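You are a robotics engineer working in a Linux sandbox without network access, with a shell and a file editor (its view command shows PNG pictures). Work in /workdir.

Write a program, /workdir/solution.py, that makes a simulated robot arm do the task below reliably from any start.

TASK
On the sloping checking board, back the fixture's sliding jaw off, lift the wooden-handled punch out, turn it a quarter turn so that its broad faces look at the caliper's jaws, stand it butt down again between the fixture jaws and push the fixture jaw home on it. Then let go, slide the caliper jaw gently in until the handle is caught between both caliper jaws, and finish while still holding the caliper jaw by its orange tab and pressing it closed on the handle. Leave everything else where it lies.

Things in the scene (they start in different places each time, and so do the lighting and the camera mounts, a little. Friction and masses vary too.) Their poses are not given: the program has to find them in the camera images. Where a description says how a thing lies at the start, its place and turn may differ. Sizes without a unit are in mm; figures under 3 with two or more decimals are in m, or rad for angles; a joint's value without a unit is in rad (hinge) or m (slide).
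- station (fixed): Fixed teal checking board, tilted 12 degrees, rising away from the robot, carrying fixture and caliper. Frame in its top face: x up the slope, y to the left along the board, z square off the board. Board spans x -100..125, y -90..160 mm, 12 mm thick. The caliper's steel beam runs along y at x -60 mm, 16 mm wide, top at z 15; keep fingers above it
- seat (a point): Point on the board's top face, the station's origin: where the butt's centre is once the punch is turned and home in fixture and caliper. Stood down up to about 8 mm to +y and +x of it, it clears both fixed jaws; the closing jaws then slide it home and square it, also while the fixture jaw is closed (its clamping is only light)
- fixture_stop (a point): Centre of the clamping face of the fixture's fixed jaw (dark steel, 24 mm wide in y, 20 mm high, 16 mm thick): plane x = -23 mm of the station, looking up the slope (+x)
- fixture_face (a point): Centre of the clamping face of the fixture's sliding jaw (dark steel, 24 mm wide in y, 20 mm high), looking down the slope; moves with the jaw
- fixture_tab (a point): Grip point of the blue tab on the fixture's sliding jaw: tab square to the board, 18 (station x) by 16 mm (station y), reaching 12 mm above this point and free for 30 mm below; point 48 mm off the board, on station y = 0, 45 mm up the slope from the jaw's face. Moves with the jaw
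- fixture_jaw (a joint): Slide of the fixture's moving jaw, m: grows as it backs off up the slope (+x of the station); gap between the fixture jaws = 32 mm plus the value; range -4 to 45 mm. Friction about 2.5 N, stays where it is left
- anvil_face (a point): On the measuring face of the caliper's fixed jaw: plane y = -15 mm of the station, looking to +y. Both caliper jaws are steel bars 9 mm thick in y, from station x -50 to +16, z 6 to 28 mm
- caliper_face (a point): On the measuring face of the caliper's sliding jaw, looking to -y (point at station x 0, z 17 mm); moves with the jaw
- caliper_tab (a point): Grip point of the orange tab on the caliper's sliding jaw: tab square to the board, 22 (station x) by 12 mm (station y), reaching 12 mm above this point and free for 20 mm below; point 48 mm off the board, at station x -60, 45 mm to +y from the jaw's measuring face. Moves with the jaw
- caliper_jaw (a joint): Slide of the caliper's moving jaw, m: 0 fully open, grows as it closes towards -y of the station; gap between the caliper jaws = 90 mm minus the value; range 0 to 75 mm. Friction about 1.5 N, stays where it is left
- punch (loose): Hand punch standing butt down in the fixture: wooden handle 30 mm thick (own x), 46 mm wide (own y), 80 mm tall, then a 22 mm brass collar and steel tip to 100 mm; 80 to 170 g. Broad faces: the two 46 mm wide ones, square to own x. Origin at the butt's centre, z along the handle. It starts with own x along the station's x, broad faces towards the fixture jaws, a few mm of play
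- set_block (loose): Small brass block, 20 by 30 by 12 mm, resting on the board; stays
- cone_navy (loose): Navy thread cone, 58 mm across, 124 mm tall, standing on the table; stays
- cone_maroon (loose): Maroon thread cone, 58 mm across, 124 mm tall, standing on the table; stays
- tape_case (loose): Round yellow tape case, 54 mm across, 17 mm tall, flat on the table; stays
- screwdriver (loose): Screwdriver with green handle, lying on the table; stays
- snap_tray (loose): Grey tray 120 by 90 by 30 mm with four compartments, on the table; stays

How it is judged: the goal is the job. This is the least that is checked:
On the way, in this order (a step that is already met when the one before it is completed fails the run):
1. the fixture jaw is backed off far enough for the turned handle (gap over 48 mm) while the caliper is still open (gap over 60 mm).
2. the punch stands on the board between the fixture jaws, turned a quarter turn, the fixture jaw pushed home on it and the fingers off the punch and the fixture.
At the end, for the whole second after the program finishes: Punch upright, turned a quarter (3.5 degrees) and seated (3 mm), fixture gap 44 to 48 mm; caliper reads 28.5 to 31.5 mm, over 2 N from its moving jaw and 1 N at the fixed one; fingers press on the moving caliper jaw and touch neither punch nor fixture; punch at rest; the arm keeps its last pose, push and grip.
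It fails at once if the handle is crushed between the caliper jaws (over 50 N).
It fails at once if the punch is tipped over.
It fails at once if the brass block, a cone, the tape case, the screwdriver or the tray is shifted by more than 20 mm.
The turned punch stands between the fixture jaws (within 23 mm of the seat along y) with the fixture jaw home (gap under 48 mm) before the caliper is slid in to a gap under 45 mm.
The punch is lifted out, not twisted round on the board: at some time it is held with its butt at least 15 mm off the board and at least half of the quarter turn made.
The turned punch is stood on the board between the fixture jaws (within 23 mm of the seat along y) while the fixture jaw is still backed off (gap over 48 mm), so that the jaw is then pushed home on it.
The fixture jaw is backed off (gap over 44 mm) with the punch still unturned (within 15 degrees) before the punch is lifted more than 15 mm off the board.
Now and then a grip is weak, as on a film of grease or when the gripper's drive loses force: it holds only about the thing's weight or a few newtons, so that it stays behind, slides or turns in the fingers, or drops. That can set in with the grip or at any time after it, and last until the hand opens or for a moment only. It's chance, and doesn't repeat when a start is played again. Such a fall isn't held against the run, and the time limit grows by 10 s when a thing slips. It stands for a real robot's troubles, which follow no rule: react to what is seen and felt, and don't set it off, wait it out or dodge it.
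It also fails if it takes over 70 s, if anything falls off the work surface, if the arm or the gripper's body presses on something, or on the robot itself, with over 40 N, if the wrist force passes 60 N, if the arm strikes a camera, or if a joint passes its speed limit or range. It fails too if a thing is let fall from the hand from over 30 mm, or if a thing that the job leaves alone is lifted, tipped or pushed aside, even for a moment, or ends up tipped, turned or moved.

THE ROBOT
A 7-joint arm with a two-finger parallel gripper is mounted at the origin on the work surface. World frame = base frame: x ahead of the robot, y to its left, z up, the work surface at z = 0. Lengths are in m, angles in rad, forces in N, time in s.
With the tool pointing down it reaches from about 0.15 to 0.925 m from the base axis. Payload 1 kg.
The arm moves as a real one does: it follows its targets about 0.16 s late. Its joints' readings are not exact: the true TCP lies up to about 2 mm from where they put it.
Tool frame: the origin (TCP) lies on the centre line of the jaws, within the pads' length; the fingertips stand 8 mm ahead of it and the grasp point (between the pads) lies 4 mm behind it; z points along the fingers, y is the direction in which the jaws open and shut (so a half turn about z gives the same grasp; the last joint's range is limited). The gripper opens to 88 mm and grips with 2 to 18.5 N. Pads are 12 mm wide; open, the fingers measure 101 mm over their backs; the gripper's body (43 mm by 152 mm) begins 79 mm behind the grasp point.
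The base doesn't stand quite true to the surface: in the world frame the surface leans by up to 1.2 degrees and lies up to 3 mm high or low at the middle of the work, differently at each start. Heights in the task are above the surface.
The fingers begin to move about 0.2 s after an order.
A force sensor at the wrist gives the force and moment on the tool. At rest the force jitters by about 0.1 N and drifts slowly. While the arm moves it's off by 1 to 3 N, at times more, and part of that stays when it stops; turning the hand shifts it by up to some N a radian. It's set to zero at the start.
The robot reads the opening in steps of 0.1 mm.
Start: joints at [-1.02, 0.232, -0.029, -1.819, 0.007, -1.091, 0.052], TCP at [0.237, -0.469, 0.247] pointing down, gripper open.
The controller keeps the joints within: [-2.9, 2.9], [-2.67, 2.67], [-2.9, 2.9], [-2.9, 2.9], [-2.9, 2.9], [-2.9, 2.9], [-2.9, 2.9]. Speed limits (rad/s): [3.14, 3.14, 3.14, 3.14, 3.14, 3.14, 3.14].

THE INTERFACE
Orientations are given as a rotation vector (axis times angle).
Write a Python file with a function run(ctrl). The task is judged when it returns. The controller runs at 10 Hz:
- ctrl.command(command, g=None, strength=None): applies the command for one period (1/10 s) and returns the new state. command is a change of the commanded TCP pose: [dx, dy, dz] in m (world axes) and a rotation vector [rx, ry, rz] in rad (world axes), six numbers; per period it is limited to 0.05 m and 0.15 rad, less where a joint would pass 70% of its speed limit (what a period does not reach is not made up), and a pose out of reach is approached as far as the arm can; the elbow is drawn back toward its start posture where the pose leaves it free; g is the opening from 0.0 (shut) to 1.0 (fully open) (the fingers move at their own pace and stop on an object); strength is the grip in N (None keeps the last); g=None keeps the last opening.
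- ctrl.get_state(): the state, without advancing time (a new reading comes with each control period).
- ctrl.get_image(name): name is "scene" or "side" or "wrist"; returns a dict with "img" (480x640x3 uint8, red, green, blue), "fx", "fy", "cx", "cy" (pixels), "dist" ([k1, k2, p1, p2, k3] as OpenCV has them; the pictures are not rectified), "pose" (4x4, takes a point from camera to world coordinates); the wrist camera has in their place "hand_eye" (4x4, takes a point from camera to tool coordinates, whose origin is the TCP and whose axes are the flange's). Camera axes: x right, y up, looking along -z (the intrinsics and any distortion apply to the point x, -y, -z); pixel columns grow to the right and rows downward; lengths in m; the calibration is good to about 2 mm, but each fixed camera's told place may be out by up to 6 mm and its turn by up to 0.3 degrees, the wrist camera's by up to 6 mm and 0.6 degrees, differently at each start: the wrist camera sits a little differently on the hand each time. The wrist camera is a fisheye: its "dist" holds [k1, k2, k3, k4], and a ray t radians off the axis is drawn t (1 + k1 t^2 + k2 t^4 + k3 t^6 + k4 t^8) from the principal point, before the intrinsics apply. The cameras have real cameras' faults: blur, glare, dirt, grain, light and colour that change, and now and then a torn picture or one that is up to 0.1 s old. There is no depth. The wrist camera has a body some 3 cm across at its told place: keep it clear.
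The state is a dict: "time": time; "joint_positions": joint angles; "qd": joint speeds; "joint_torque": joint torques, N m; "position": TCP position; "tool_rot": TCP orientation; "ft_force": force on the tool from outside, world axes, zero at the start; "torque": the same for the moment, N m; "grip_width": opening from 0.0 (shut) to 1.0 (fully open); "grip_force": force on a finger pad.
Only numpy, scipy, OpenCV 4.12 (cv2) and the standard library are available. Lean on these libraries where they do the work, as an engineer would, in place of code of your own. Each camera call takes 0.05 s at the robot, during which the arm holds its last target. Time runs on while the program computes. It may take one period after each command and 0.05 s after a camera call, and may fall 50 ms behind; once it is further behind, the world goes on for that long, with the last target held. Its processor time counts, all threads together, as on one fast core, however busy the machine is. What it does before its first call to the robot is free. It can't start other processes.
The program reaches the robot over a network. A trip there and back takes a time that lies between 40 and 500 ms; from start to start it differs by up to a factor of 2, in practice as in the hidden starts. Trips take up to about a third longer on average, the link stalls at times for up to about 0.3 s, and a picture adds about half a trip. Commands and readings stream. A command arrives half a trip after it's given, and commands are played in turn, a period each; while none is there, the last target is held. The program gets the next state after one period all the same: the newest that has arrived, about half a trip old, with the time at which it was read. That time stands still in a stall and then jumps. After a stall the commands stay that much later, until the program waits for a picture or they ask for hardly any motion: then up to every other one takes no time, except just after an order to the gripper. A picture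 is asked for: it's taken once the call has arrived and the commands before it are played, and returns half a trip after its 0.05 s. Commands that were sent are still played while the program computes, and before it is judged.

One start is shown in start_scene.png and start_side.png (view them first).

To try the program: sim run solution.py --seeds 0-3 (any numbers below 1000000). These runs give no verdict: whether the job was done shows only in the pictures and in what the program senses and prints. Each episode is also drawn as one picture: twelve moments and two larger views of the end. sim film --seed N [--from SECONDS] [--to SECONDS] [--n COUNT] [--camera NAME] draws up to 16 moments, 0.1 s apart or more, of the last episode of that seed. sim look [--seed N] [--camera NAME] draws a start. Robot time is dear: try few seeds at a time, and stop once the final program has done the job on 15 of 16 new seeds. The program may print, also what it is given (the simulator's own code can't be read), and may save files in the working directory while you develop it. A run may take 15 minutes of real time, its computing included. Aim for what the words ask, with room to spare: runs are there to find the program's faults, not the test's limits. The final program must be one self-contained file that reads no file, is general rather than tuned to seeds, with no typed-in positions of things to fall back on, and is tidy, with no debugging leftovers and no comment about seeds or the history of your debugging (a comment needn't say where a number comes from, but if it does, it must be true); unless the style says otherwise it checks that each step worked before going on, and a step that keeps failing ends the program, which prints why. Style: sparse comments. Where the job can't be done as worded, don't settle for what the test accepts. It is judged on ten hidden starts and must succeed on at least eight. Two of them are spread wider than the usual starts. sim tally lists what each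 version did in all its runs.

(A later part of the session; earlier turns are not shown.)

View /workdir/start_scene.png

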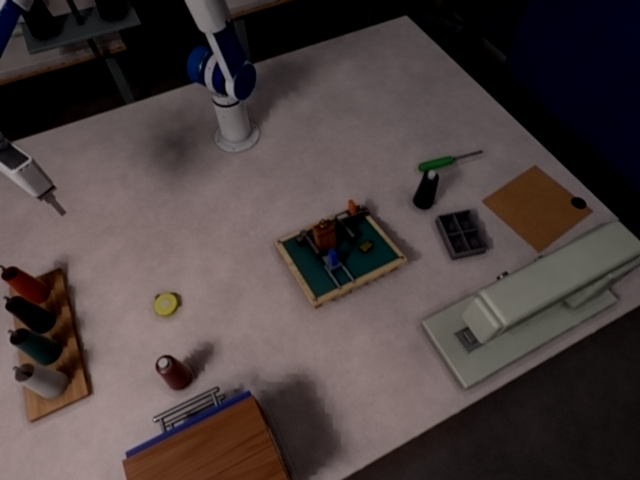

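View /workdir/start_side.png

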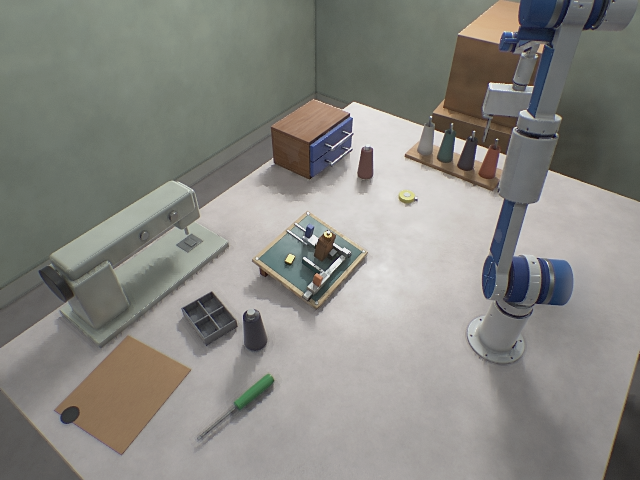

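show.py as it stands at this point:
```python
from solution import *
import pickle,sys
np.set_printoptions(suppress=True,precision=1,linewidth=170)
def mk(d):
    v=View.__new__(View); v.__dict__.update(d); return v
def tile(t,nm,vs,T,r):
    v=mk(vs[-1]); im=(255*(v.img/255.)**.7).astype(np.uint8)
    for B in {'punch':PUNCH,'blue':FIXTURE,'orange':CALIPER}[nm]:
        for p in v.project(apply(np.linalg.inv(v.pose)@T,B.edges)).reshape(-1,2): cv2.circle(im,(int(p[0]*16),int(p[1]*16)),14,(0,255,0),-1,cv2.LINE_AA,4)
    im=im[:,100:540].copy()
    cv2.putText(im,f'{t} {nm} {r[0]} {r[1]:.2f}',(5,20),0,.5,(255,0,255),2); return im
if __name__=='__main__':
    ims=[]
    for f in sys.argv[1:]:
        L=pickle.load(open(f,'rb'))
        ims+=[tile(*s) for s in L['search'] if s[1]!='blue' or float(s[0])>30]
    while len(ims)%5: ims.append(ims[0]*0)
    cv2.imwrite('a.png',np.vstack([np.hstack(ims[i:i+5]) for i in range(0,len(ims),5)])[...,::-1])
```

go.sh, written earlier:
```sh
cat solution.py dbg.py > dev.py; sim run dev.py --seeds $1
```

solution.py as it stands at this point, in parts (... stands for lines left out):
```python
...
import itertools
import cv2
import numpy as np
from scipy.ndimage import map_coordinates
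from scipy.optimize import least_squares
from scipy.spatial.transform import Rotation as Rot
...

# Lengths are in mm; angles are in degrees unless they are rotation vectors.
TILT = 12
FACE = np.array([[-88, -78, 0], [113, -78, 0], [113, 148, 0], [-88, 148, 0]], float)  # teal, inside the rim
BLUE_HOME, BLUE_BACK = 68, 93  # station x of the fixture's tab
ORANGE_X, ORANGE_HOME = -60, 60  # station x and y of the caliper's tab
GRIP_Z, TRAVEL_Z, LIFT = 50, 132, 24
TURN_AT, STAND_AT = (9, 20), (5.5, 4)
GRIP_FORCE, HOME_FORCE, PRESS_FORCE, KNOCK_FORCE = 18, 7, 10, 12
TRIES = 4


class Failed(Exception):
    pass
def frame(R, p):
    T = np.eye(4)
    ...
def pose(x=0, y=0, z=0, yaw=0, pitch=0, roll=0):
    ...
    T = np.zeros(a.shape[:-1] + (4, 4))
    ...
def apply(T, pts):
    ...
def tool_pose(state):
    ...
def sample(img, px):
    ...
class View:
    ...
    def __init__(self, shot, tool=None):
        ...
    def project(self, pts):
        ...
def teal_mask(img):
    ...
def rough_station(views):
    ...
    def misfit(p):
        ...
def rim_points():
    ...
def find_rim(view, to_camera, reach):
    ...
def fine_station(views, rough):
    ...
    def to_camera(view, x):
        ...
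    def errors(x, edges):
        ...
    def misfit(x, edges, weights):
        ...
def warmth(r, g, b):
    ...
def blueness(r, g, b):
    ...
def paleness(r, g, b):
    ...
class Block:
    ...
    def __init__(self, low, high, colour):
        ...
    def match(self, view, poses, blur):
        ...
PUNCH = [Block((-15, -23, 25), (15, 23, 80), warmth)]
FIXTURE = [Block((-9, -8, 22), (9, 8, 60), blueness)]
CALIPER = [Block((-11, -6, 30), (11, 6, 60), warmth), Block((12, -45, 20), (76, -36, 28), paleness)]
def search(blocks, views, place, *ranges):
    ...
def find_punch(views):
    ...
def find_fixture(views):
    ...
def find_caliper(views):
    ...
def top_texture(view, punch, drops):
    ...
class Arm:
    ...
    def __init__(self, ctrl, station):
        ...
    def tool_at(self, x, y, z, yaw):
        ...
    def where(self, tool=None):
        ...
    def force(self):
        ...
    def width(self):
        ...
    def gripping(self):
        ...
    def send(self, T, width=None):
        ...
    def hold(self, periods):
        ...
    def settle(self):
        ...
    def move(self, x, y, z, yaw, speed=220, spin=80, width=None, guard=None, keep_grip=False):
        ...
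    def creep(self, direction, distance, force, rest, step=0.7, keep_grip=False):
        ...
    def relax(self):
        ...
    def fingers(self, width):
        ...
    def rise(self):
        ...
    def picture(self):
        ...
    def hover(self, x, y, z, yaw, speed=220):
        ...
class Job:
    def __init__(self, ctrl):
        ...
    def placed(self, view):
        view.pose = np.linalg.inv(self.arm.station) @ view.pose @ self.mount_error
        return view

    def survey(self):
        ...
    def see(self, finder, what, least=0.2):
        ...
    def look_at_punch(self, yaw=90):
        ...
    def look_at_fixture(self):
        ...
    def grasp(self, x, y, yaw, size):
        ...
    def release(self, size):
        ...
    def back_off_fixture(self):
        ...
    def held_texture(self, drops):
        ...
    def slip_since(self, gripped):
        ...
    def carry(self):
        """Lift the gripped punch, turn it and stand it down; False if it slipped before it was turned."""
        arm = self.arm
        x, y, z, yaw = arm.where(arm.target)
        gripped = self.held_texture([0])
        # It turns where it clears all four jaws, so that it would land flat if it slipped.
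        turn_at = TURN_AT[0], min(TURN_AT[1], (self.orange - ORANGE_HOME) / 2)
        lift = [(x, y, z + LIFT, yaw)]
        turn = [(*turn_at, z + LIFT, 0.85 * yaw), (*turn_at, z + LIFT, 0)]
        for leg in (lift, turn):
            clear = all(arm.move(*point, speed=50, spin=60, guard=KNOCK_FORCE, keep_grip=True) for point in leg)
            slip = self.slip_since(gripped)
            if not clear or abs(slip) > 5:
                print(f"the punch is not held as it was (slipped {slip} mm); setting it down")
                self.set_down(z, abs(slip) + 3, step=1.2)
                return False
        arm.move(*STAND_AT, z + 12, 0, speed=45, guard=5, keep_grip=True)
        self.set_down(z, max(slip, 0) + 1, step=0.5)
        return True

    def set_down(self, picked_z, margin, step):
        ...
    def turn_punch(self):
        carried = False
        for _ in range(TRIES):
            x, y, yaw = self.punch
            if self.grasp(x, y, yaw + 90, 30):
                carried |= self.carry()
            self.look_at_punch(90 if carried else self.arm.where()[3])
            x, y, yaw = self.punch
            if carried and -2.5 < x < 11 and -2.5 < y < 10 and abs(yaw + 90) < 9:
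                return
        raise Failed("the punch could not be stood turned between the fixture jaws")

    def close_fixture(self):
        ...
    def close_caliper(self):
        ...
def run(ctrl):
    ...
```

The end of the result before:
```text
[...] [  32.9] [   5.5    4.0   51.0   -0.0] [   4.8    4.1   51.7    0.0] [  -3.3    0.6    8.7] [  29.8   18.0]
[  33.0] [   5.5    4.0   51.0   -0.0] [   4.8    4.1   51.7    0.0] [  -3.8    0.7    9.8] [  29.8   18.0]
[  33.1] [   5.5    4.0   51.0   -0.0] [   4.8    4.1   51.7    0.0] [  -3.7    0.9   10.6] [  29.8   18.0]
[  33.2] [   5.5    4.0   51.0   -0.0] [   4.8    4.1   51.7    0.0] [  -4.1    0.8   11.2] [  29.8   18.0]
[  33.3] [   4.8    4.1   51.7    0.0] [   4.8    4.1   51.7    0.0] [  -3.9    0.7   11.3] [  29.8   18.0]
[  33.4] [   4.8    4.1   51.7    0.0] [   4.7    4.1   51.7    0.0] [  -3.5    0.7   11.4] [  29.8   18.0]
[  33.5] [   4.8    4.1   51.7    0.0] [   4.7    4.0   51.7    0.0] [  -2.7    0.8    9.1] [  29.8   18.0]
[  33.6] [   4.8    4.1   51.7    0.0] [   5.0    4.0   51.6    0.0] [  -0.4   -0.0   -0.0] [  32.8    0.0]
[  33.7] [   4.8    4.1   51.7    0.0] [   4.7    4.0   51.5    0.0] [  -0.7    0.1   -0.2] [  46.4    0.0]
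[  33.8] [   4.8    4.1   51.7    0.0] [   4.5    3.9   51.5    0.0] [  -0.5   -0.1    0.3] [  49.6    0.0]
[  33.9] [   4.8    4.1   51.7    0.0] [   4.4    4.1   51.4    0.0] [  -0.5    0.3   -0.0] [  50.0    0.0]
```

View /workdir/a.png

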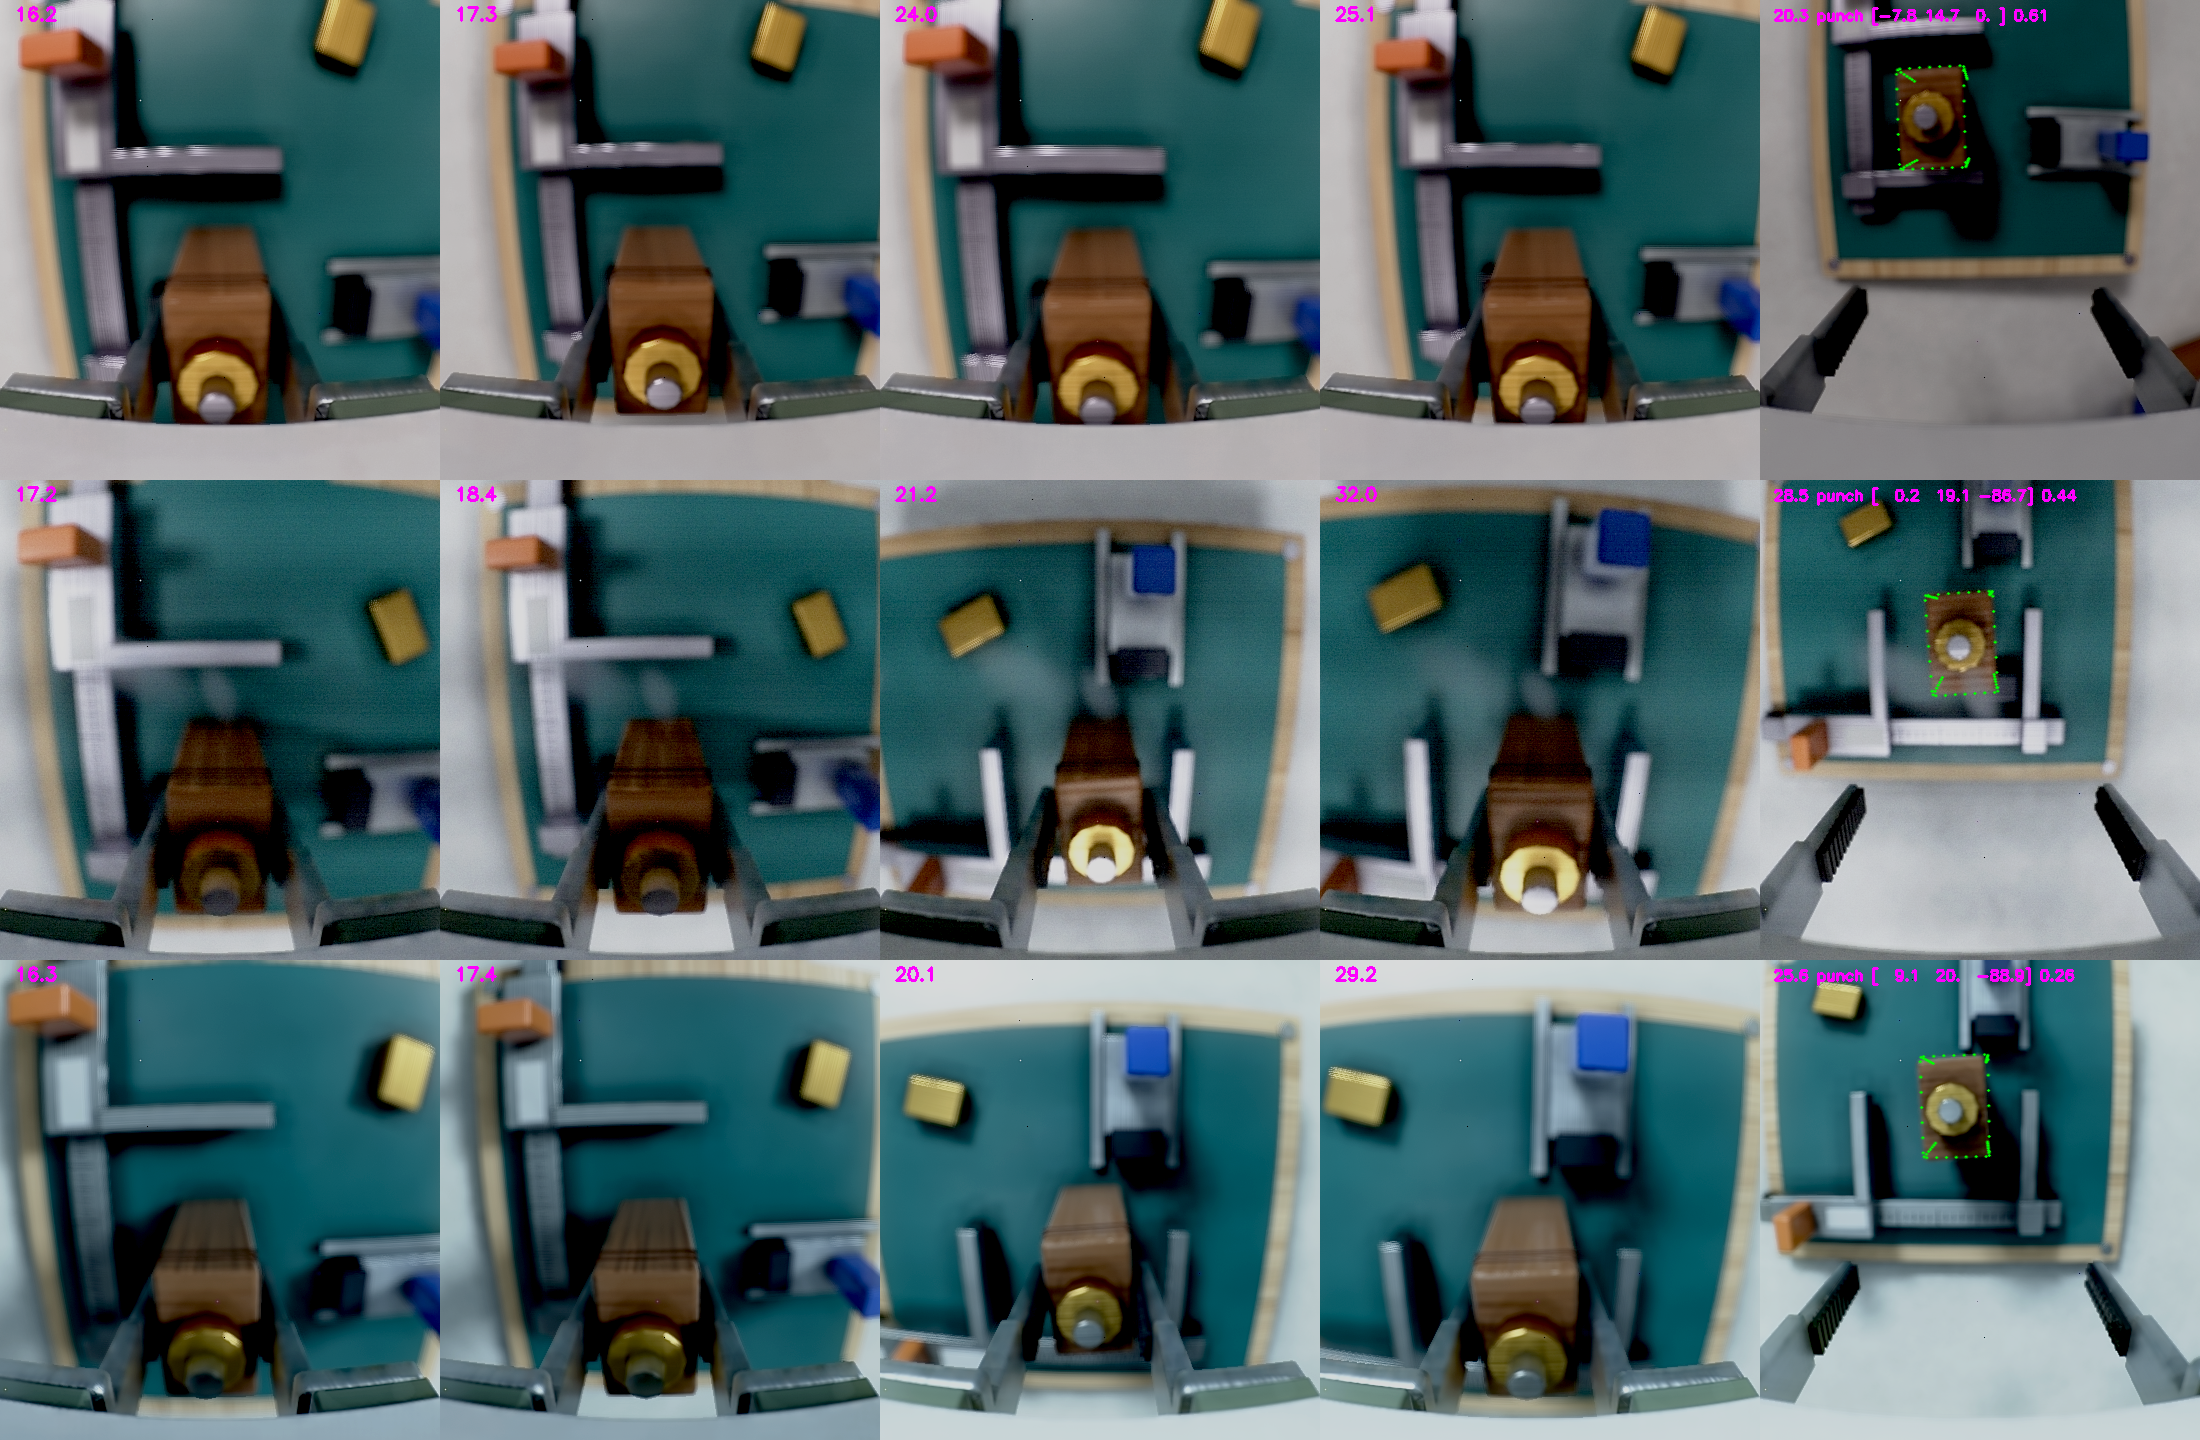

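```bash
cd /workdir; cat > t4.py <<'E'
from show import *
import glob
def wb(img):
    t=np.median(np.r_[img[:360:4,:130:4],img[:360:4,-130::4]].reshape(-1,3)/(np.r_[img[:360:4,:130:4],img[:360:4,-130::4]].reshape(-1,3).mean(1,keepdims=True)+1e-3),axis=0)
    return img/t.astype(np.float32),t
for f in sorted(glob.glob('data/run_*'))[:]:
    L=pickle.load(open(f,'rb')); n=0
    for t,nm,vs,T,r in L['search']:
        if nm=='punch' and len(r[0])<3: continue
        n+=1
        if n>5: break
        V=[mk(v) for v in vs]
        for v in V: v.img,w=wb(v.img)
        q={'punch':find_punch,'blue':find_fixture,'orange':find_caliper}[nm](V)
        print(t,nm,r[0],round(r[1],2),'->',q[0],round(q[1],2),(w*100))
    print()
E
python3 t4.py
```

```text
  4.7 blue [57.7] 0.24 -> [57.8] 0.24 [100. 100. 100.]
  4.8 orange [119.5] 0.18 -> [119.5] 0.18 [100. 100. 100.]
 11.8 punch [-6.9 19.1  0. ] 0.41 -> [-6.9 19.1  0. ] 0.41 [100. 100. 100.]
 11.9 blue [93.5] 0.25 -> [93.5] 0.25 [100. 100. 100.]
 25.5 punch [  4.2   4.  -90. ] 0.47 -> [  4.2   4.  -90. ] 0.47 [100. 100. 100.]

  5.1 blue [59.5] 0.57 -> [59.5] 0.56 [ 97.9 103.2  99.2]
  5.2 orange [107.3] 0.37 -> [107.3] 0.38 [ 97.9 103.2  99.2]
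 12.2 punch [-6.9 15.1 -2.2] 0.58 -> [-6.9 15.1 -2.2] 0.59 [ 97.9 103.1  99.1]
 12.3 blue [92.5] 0.59 -> [92.7] 0.58 [ 97.9 103.1  99.1]
 25.8 punch [  2.4   4.4 -88.9] 0.57 -> [  2.4   4.4 -88.9] 0.58 [ 98.  103.   99.1]

  5.1 blue [59.2] 0.58 -> [59.2] 0.57 [ 97.9 103.1  99.3]
  5.1 orange [107.3] 0.41 -> [107.3] 0.42 [ 97.9 103.1  99.3]
 12.2 punch [-6.9 15.6 -2.2] 0.56 -> [-6.9 15.6 -2.2] 0.56 [ 97.8 103.1  99.2]
 12.4 blue [93.2] 0.55 -> [93.3] 0.55 [ 98.1 102.9  99.4]
 25.5 punch [  1.1   4.9 -88.9] 0.55 -> [  1.1   4.9 -88.9] 0.56 [ 97.8 103.1  99.1]

  5.0 blue [58.] 0.51 -> [58.2] 0.52 [101.9 101.6  96.3]
  5.1 orange [104.8] 0.41 -> [104.8] 0.41 [101.9 101.6  96.3]
 12.5 punch [-6.4 18.2 -1.1] 0.57 -> [-6.4 18.2 -1.1] 0.56 [101.8 101.5  96.5]
 12.6 blue [91.8] 0.38 -> [92.] 0.42 [101.8 101.5  96.5]
 26.7 punch [  1.6   3.6 -90. ] 0.58 -> [  1.6   3.6 -90. ] 0.56 [102.1 101.7  96.2]

  4.8 blue [58.8] 0.52 -> [58.8] 0.52 [100.4  99.8  99.8]
  4.9 orange [107.2] 0.48 -> [107.2] 0.48 [100.4  99.8  99.8]
 11.9 punch [-7.3 16.4 -2.2] 0.56 -> [-7.3 16.4 -2.2] 0.55 [100.6  99.6  99.8]
 12.1 blue [93.5] 0.33 -> [93.5] 0.33 [100.6  99.6  99.8]
 25.1 punch [  0.7   4.9 -87.8] 0.59 -> [  0.7   4.9 -87.8] 0.59 [100.6  99.6  99.8]

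  5.3 blue [57.2] 0.45 -> [57.2] 0.45 [100.  100.9  99.1]
  5.4 orange [99.7] 0.47 -> [99.7] 0.47 [100.  100.9  99.1]
 12.5 punch [-7.8 14.2 -1.1] 0.56 -> [-7.8 14.2 -1.1] 0.56 [100.  100.9  99.1]
 12.6 blue [93.2] 0.52 -> [93.2] 0.52 [100.  100.9  99.1]
 25.9 punch [  1.6   3.6 -88.9] 0.54 -> [  1.6   3.6 -88.9] 0.54 [100.  100.9  99.1]

  5.2 blue [57.3] 0.52 -> [57.5] 0.51 [102.7  99.   98.3]
  5.2 orange [110.] 0.42 -> [110.] 0.43 [102.7  99.   98.3]
 12.3 punch [-7.8 14.7 -1.1] 0.62 -> [-7.8 14.7 -1.1] 0.61 [102.6  98.9  98.2]
 12.5 blue [92.7] 0.53 -> [92.7] 0.53 [102.7  99.   98.2]
 20.3 punch [-7.8 14.7  0. ] 0.61 -> [-7.8 14.7  0. ] 0.61 [102.7  98.9  98.2]

  5.4 blue [58.7] 0.48 -> [58.7] 0.48 [ 96.5 100.  102.8]
  5.4 orange [112.2] 0.36 -> [112.3] 0.38 [ 96.5 100.  102.8]
 12.7 punch [-6.4 17.8 -1.1] 0.5 -> [-6.4 17.8 -1.1] 0.53 [ 97.  100.  102.9]
 12.8 blue [94.] 0.42 -> [94.] 0.41 [ 97.  100.  102.9]
 28.5 punch [  0.2  19.1 -86.7] 0.44 -> [  0.7  19.1 -86.7] 0.47 [ 97.8 100.  102.2]

  4.9 blue [56.5] 0.38 -> [56.5] 0.39 [ 90.1 104.  105.3]
  5.0 orange [120.8] 0.43 -> [121.] 0.45 [ 90.1 104.  105.3]
 12.4 punch [-7.3 19.1 -1.1] 0.29 -> [-7.3 19.6 -1.1] 0.38 [ 89.  104.2 106.2]
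 12.5 blue [92.8] 0.43 -> [92.7] 0.43 [ 89.9 104.1 105.7]
 25.6 punch [  9.1  20.  -88.9] 0.26 -> [  8.7  20.4 -86.7] 0.32 [ 93.5 102.9 103.6]
```

```bash
cd /workdir; python3 - <<'E'
s=open('solution.py').read()
def rep(a,b):
    global s
    assert s.count(a)==1,a
    s=s.replace(a,b)
rep('''        view.pose = np.linalg.inv(self.arm.station) @ view.pose @ self.mount_error
''','''        """Refer a wrist view to the station and white-balance it on the table at its sides."""
        view.pose = np.linalg.inv(self.arm.station) @ view.pose @ self.mount_error
        table = np.r_[view.img[:360:4, :130:4], view.img[:360:4, -130::4]].reshape(-1, 3) + 1.0
        view.img = view.img / np.clip(np.median(table / table.mean(1, keepdims=True), axis=0), 0.85, 1.15)
''')
rep("least=0.2","least=0.16")
rep('''            x, y, yaw = self.punch
            if self.grasp(x, y, yaw + 90, 30):''','''            x, y, yaw = self.punch
            if self.grasp(x + 1, y, yaw + 90, 30):  # a little clear of the fixed jaw''')
rep("lift = [(x, y, z + LIFT, yaw)]","lift = [(x + 1.5, y, z + LIFT, yaw)]")
rep("(9, 20), (5.5, 4)","(9, 20), (5, 4)")
rep("            if carried and -2.5 < x","            if carried and -2.5 < x")
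open('solution.py','w').write(s)
E
sh go.sh 100-107 | grep -v "see blue\|drawn"
```

```text
seed 100: stopped at 43.07 s: the program stopped with an error, or used up its computing time (43.07 s, 0.32 s of it while the program computed)
  peaks (forces smoothed over 0.04 s; joint_speed as a share of its limit): {'wrist_N': 16.4, 'joint_speed': 0.53}
  printed:
    Traceback (most recent call last):
      File "/workdir/dev.py", line 562, in run
        n='data/run_%d.pkl'%(_tm.time()*1000%1e9); print(_t(),n); _pk.dump(_L,open(n,'wb'))
                                                                  ~~~~~~~~^^^^^^^^^^^^^^^^^
    OSError: [Errno 27] File too large
      5.4 station [499.9  77.4  33.5] [-16.  -11.3   0.3] cam [ 0.8 -4.1 -1.1] agree 0.92
      5.5  see orange [114.7] 0.35
      8.6 grasp [58.3  0.  90.  18. ] True F [-0.3  0.5  0.4] w 17.9 18.0
     12.7  see punch [-5.6 16.9 -1.1] 0.47
     16.2 grasp [-4.6 16.9 88.9 30. ] True F [-0.3  0.3  0.3] w 29.9 17.8
     17.9  slip 0 score 0.96 dFz -0.89
     20.5  slip 0 score 0.36 dFz -0.69
     22.6  creep (0, 0, -1) True at [ 4.3  3.4 49.8 -0. ] F [-0.6 -0.3  2.4] w 29.8
     26.0  see punch [  3.3   3.6 -91.1] 0.51
     29.5 grasp [93.5  0.  90.  18. ] True F [-0.4  0.1 -0.4] w 17.9 18.0
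     31.7  creep (-1, 0, 0) True at [69.1 -1.  49.6 90. ] F [  9.8  -0.6 -10.3] w 17.9
     34.5  see punch [  1.1   3.6 -90. ] 0.52
     38.7 grasp [-60.  114.7   0.   12. ] True F [0.  0.  0.3] w 11.9 18.0
     42.6  creep (0, -1, 0) True at [-60.4  60.   50.3   0.4] F [ -0.4  11.5 -11.2] w 11.9
    done: holding the caliper closed on the handle with 12 N
     43.0 data/run_220065372.pkl
seed 101: stopped at 53.84 s: the program stopped with an error, or used up its computing time (53.84 s, 0.4 s of it while the program computed)
  peaks (forces smoothed over 0.04 s; joint_speed as a share of its limit): {'wrist_N': 15.21, 'joint_speed': 0.53}
  printed:
    Traceback (most recent call last):
      File "/workdir/dev.py", line 562, in run
        n='data/run_%d.pkl'%(_tm.time()*1000%1e9); print(_t(),n); _pk.dump(_L,open(n,'wb'))
                                                                  ~~~~~~~~^^^^^^^^^^^^^^^^^
    OSError: [Errno 27] File too large
      5.0 station [549.2 -75.6  36.1] [  3.4 -12.8  -0.9] cam [-0.1 -3.2 -0.9] agree 0.92
      5.1  see orange [99.] 0.5
      8.2 grasp [57.8  0.  90.  18. ] True F [-0.6  0.   0.7] w 17.9 18.0
     12.9  see punch [-7.8 18.7 -1.1] 0.59
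     16.3 grasp [-6.8 18.7 88.9 30. ] True F [-0.2 -0.   0.1] w 29.8 18.0
     17.6  GUARD (np.float64(-5.277777777777942), np.float64(18.666666666666686), np.float64(74.00000000000001), np.float64(88.88888888888887)) [-5.7 18.2 71.5 88.9] [-0.1 -1.1 -1. ]
     18.2  slip 21 score 0.57 dFz 0.32
    the punch is not held as it was (slipped 21 mm); setting it down
     20.7  creep (0, 0, -1) False at [-6.7 18.1 47.6 88.9] F [-0.8 -0.   0.6] w 29.9
     23.4  see punch [-7.8 17.8 -1.1] 0.6
     26.6 grasp [-6.8 17.8 88.9 30. ] True F [-0.4  0.  -0.5] w 29.8 18.0
     28.3  slip 0 score 0.82 dFz -1.4
     31.2  slip 0 score 0.48 dFz -1.51
     33.5  creep (0, 0, -1) True at [ 5.2  3.9 49.7  0. ] F [-4.2  2.1  9.1] w 29.8
     36.9  see punch [  4.2   4.  -90. ] 0.58
     40.2 grasp [92.7  0.  90.  18. ] True F [ 0.1 -0.  -0.5] w 17.9 18.0
     42.7  creep (-1, 0, 0) True at [67.7 -0.3 49.4 90.2] F [ 8.8 -1.2 -8.6] w 17.9
     45.3  see punch [ -0.2   4.  -90. ] 0.56
     49.7 grasp [-60.  99.   0.  12.] True F [ 0.3 -0.6 -2.4] w 11.9 18.0
     53.4  creep (0, -1, 0) True at [-61.   59.2  49.5   0.4] F [ 0.7 11.  -9.4] w 11.9
    done: holding the caliper closed on the handle with 11 N
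     53.8 data/run_220080292.pkl
seed 102: ran (2.2 s)
  peaks (forces smoothed over 0.04 s; joint_speed as a share of its limit): {'wrist_N': 0.01, 'joint_speed': 0.0}
  printed:
    stopped: the fixed cameras do not show the board
      0.9 data/run_220043901.pkl
seed 103: ran (2.46 s)
  peaks (forces smoothed over 0.04 s; joint_speed as a share of its limit): {'wrist_N': 0.01, 'joint_speed': 0.0}
  printed:
    stopped: the fixed cameras do not show the board
      1.1 data/run_220044233.pkl
seed 104: stopped at 43.55 s: the program stopped with an error, or used up its computing time (43.55 s, 0.33 s of it while the program computed)
  peaks (forces smoothed over 0.04 s; joint_speed as a share of its limit): {'wrist_N': 24.26, 'joint_speed': 0.52}
  printed:
    Traceback (most recent call last):
      File "/workdir/dev.py", line 562, in run
        n='data/run_%d.pkl'%(_tm.time()*1000%1e9); print(_t(),n); _pk.dump(_L,open(n,'wb'))
                                                                  ~~~~~~~~^^^^^^^^^^^^^^^^^
    OSError: [Errno 27] File too large
      5.2 station [516.9  76.7  34.7] [-13.1 -11.7   0.3] cam [ 1.4 -3.  -0.7] agree 0.92
      5.3  see orange [111.8] 0.47
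      8.3 grasp [57.  0. 90. 18.] True F [-0.3 -0.   0.5] w 17.9 18.0
     12.6  see punch [-6.9 16.4 -1.1] 0.64
     16.1 grasp [-5.9 16.4 88.9 30. ] True F [-0.5 -0.3  0.3] w 29.8 18.0
     17.7  slip 0 score 0.95 dFz -1.66
     20.4  slip 1 score 0.3 dFz -1.52
     23.0  creep (0, 0, -1) True at [ 4.9  3.3 49.8 -0.1] F [-3.  -1.1 12.1] w 29.8
     26.7  see punch [  5.1   3.1 -90. ] 0.59
     30.1 grasp [92.2  0.  90.  18. ] True F [ 1.  -0.3 -0.4] w 17.9 18.0
     32.3  creep (-1, 0, 0) True at [69.2 -0.6 49.7 90. ] F [ 8.3 -1.  -4.1] w 17.9
     34.9  see punch [  0.7   3.1 -91.1] 0.58
     39.2 grasp [-60.  111.8   0.   12. ] True F [-0.1  0.5 -1.3] w 11.9 18.0
     43.1  creep (0, -1, 0) True at [-60.8  59.6  49.7   0.4] F [  2.8  10.7 -21.6] w 11.9
    done: holding the caliper closed on the handle with 11 N
     43.5 data/run_220070965.pkl
seed 105: stopped at 69.39 s: the program stopped with an error, or used up its computing time (69.39 s, 0.7 s of it while the program computed)
  peaks (forces smoothed over 0.04 s; joint_speed as a share of its limit): {'wrist_N': 12.31, 'joint_speed': 0.46}
  printed:
    Traceback (most recent call last):
      File "/workdir/dev.py", line 562, in run
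        n='data/run_%d.pkl'%(_tm.time()*1000%1e9); print(_t(),n); _pk.dump(_L,open(n,'wb'))
                                                                  ~~~~~~~~^^^^^^^^^^^^^^^^^
    OSError: [Errno 27] File too large
      4.8 station [555.5 -62.1  34.8] [  0.4 -11.3   0.6] cam [3.  8.1 2.4] agree 0.68
      4.8  see orange [108.] 0.23
      7.9 grasp [75.7  0.  90.  18. ] True F [-2.6  0.4  2.8] w 17.7 18.0
     11.7  see punch [10.  13.8 -1.1] 0.56
     15.0 grasp [11.  13.8 88.9 30. ] True F [-0.3  0.   0.2] w 30.2 17.6
     16.5  slip 0 score 0.91 dFz -1.4
     19.2  slip 0 score 0.43 dFz -1.46
     20.0  GUARD (5, 4, np.float64(61.99999999999998), 0) [ 5.  10.4 63.4  0.3] [-0.4  7.8  0.2]
     21.4  creep (0, 0, -1) True at [ 3.3 10.8 49.9  0.4] F [-2.7  7.7  8.8] w 30.2
     25.0  see punch [ 20.7   3.1 -87.8] 0.54
     28.9 grasp [21.7  3.1  2.2 30. ] True F [-1.1  7.   3.3] w 30.1 17.7
     30.5  slip 0 score 0.83 dFz -2.86
     32.0  slip 0 score 0.9 dFz -1.56
     32.7  GUARD (5, 4, np.float64(61.999999999999986), 0) [ 9.6  9.9 66.7  0.2] [ 1.2  4.9 11.3]
     36.0  see punch [ 20.2   4.  -91.1] 0.31
     40.0 grasp [21.2  4.  -1.1 30. ] True F [-0.6  5.1  2.2] w 29.8 18.0
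     41.5  slip 1 score 0.94 dFz -2.2
     43.0  slip 0 score 0.92 dFz -1.16
     44.9  creep (0, 0, -1) True at [10.9  9.8 52.3  0.5] F [4.2 7.  4.4] w 29.8
     48.4  see punch [ 14.4   4.  -91.1] 0.29
     52.5 grasp [15.4  4.  -1.1 30. ] True F [-0.7  5.6  2.5] w 29.8 18.0
     54.1  slip 1 score 0.95 dFz -2.5
     55.4  slip 0 score 0.92 dFz -0.93
     56.1  GUARD (5, 4, np.float64(62.000000000000014), 0) [ 9.5  9.8 66.9  0.1] [1.  4.1 9.2]
     59.4  see punch [  2.4   1.3 -92.2] 0.3
     62.7 grasp [101.3   0.   90.   18. ] True F [-2.5  0.1  2.1] w 17.7 18.0
     66.1  creep (-1, 0, 0) False at [58.9 -0.  49.2 90.2] F [ 6.9 -0.4 -8. ] w 17.7
     68.7  see punch [-21.1 -11.1 -12.2] 0.0
     69.0  see punch [-21.1 -11.1 -13.3] 0.0
     69.2  see punch [-21.1 -11.1 -13.3] 0.0
     69.4  see punch [-21.1 -11.1 -13.3] 0.0
    stopped: cannot see the punch standing on the board
     69.4 data/run_220091927.pkl
seed 106: stopped at 42.51 s: the program stopped with an error, or used up its computing time (42.51 s, 0.3 s of it while the program computed)
  peaks (forces smoothed over 0.04 s; joint_speed as a share of its limit): {'wrist_N': 14.39, 'joint_speed': 0.5}
  printed:
    Traceback (most recent call last):
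      File "/workdir/dev.py", line 562, in run
        n='data/run_%d.pkl'%(_tm.time()*1000%1e9); print(_t(),n); _pk.dump(_L,open(n,'wb'))
                                                                  ~~~~~~~~^^^^^^^^^^^^^^^^^
    OSError: [Errno 27] File too large
      5.4 station [590.7 -90.4  35. ] [ -8.4 -12.4   1. ] cam [-0.2 -0.8 -0.2] agree 0.92
      5.4  see orange [99.5] 0.46
      8.5 grasp [58.  0. 90. 18.] True F [-0.6  0.3  0.1] w 17.9 18.0
     12.4  see punch [-6.9 17.3 -1.1] 0.57
     15.7 grasp [-5.9 17.3 88.9 30. ] True F [ 0.5  0.1 -0.6] w 29.8 18.0
     17.3  slip 0 score 0.97 dFz -1.5
     20.1  slip 0 score 0.13 dFz -1.61
     22.5  creep (0, 0, -1) True at [ 3.6  2.7 49.8  0. ] F [-3.6  1.2  7.5] w 29.8
     25.9  see punch [  3.3   2.7 -90. ] 0.61
     29.4 grasp [93.2  0.  90.  18. ] True F [-0.6  0.1  0.1] w 17.9 18.0
     31.5  creep (-1, 0, 0) True at [68.3 -0.3 49.2 90.1] F [ 9.1 -1.6 -8.3] w 17.9
     34.3  see punch [  1.1   2.7 -90. ] 0.58
     38.5 grasp [-60.   99.5   0.   12. ] True F [-0.1  0.2 -0.9] w 11.9 18.0
     42.1  creep (0, -1, 0) True at [-60.4  59.1  50.    0.4] F [-1.4 10.7  1.1] w 11.9
    done: holding the caliper closed on the handle with 11 N
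     42.5 data/run_220091056.pkl
seed 107: stopped at 41.37 s: the program stopped with an error, or used up its computing time (41.37 s, 0.38 s of it while the program computed)
  peaks (forces smoothed over 0.04 s; joint_speed as a share of its limit): {'wrist_N': 22.57, 'joint_speed': 0.55}
  printed:
    Traceback (most recent call last):
      File "/workdir/dev.py", line 562, in run
        n='data/run_%d.pkl'%(_tm.time()*1000%1e9); print(_t(),n); _pk.dump(_L,open(n,'wb'))
                                                                  ~~~~~~~~^^^^^^^^^^^^^^^^^
    OSError: [Errno 27] File too large
      4.8 station [ 516.1 -110.4   32. ] [  8.4 -11.6   0.5] cam [-0.  -0.5 -0. ] agree 0.79
      4.9  see orange [118.5] 0.32
      7.9 grasp [56.2  0.  90.  18. ] True F [-1.3 -0.1  1.5] w 17.9 18.0
     12.0  see punch [-6.4 12.  -1.1] 0.4
     15.3 grasp [-5.4 12.  88.9 30. ] True F [-0.1  0.2 -0.7] w 29.8 18.0
     16.9  slip 0 score 0.92 dFz -1.3
     19.5  slip -2 score 0.28 dFz -1.07
     21.5  creep (0, 0, -1) True at [ 4.1  3.6 50.3 -0. ] F [-1.6  0.8  5.7] w 29.8
     24.9  see punch [  2.9   3.6 -88.9] 0.54
     28.2 grasp [95.2  0.  90.  18. ] True F [-1.1  0.4  1.1] w 17.9 18.0
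     30.5  creep (-1, 0, 0) True at [67.6 -0.1 49.5 90.2] F [ 8.4 -0.8 -6.5] w 17.9
     33.1  see punch [  0.7   4.  -90. ] 0.56
     37.3 grasp [-60.  118.5   0.   12. ] True F [-0.3  0.9  2.6] w 11.9 18.0
     40.9  creep (0, -1, 0) True at [-60.9  61.5  50.3   0.3] F [-3.5 12.1 16.7] w 12.0
    done: holding the caliper closed on the handle with 12 N
     41.3 data/run_220095447.pkl
8 run
```

```bash
cd /workdir; rm -f data/run_2200*; cat > probe.py <<'E'
import pickle, time, os
def run(ctrl):
    out={n:ctrl.get_image(n) for n in ['scene','side']}
    n='data/fx_%d.pkl'%(time.time()*1e5%1e10); print(n)
    pickle.dump(out,open(n,'wb'))
E
sim run probe.py --seeds 100-123 | grep -o "seed [0-9]*:\|data/fx.*" | paste - - | while read a s f; do mv $f data/fixed_${s%:}.pkl; done
cat > t5.py <<'E'
from show import *
import glob
ims=[]
for s in [102,103,105]:
    d=pickle.load(open(f'data/fixed_{s}.pkl','rb'))
    r=[]
    for n in d:
        im=d[n]['img'].copy(); r.append(im.copy()); im[teal_mask(im)>0]=(255,0,255); r.append(im)
    ims.append(np.hstack(r))
cv2.imwrite('a.png',np.vstack(ims)[...,::-1])
for f in sorted(glob.glob('data/fixed*')):
    d=pickle.load(open(f,'rb')); S=rough_station([View(d[n]) for n in d]); print(f,None if S is None else (S[:3,3],Rot.from_matrix(S[:3,:3]).as_euler('ZYX',degrees=True)[0].round(1)))
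E
python3 t5.py
```

View /workdir/a.png

```bash
cd /workdir; ls pics | grep 105; cp pics/film_*_105.png b.png
```

View /workdir/b.png

```text
data/fixed_100.pkl (array([499.3,  81. ,  26.7]), np.float64(-16.8))
data/fixed_101.pkl (array([550.4, -73.3,  40.9]), np.float64(3.7))
data/fixed_102.pkl None
data/fixed_103.pkl None
data/fixed_104.pkl (array([516.9,  75.5,  24.1]), np.float64(-12.7))
data/fixed_105.pkl (array([551.7, -49.1,  14.8]), np.float64(0.6))
data/fixed_106.pkl (array([590.4, -92. ,  34.1]), np.float64(-7.7))
data/fixed_107.pkl (array([ 518.4, -116.4,   23.4]), np.float64(8.4))
data/fixed_108.pkl (array([ 587.7, -115.2,   36.7]), np.float64(-4.6))
data/fixed_109.pkl (array([470.5,  32. ,  28. ]), np.float64(-3.3))
data/fixed_110.pkl None
data/fixed_111.pkl (array([ 584.3, -171.6,   42. ]), np.float64(8.0))
data/fixed_112.pkl (array([600.6, -33.5,  34.6]), np.float64(-16.0))
data/fixed_113.pkl (array([526.2, -80.2,  29.6]), np.float64(6.4))
data/fixed_114.pkl (array([530.3, -46.3,  32.7]), np.float64(8.2))
data/fixed_115.pkl (array([ 604.8, -113. ,   30. ]), np.float64(11.9))
data/fixed_116.pkl (array([517.2, -66.3,  35.6]), np.float64(15.4))
data/fixed_117.pkl (array([553.5,  21.2,   0.8]), np.float64(-3.8))
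data/fixed_118.pkl (array([474.4, 133.5,  30.6]), np.float64(-11.8))
data/fixed_119.pkl (array([535. ,  11.4,  21.9]), np.float64(-14.5))
data/fixed_120.pkl (array([ 493.2, -191.1,   29.8]), np.float64(6.4))
data/fixed_121.pkl (array([561.2,   3.2,  30.5]), np.float64(3.1))
data/fixed_122.pkl (array([ 499.1, -112.7,   38.5]), np.float64(-11.2))
data/fixed_123.pkl (array([ 555.1, -217.2,   22.5]), np.float64(-11.6))
```

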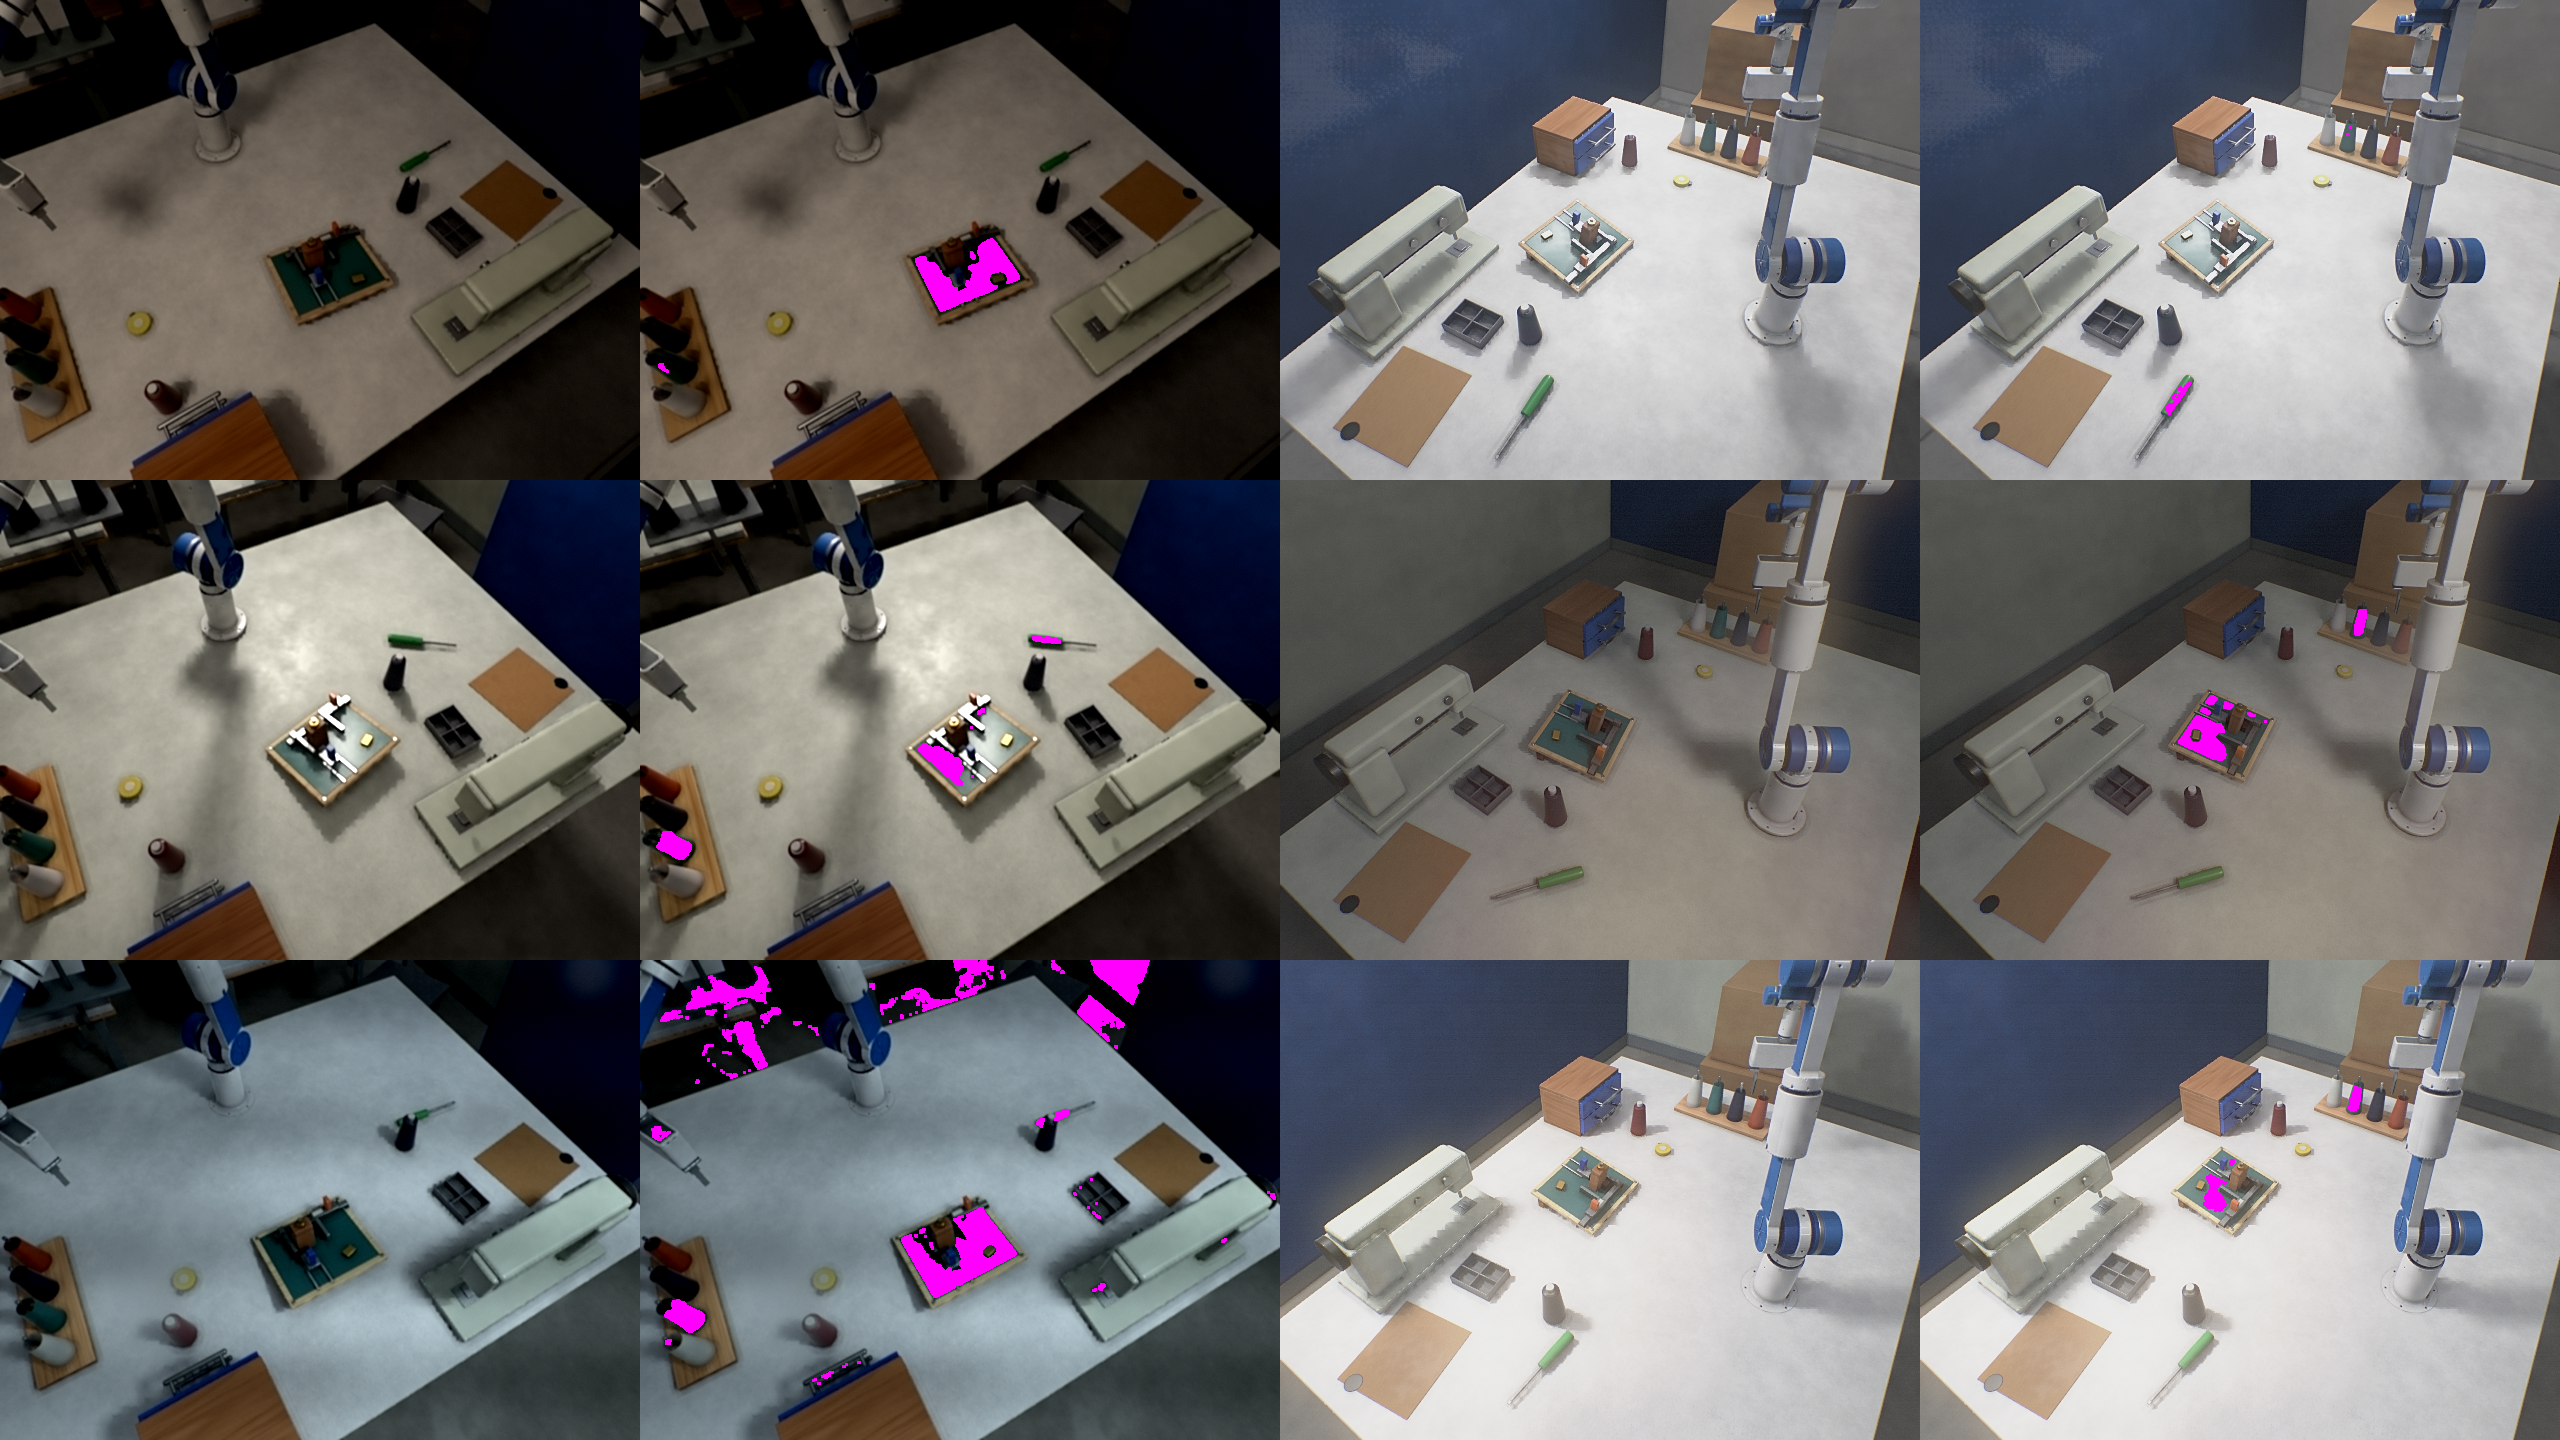

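```text
film_25_105.png
```

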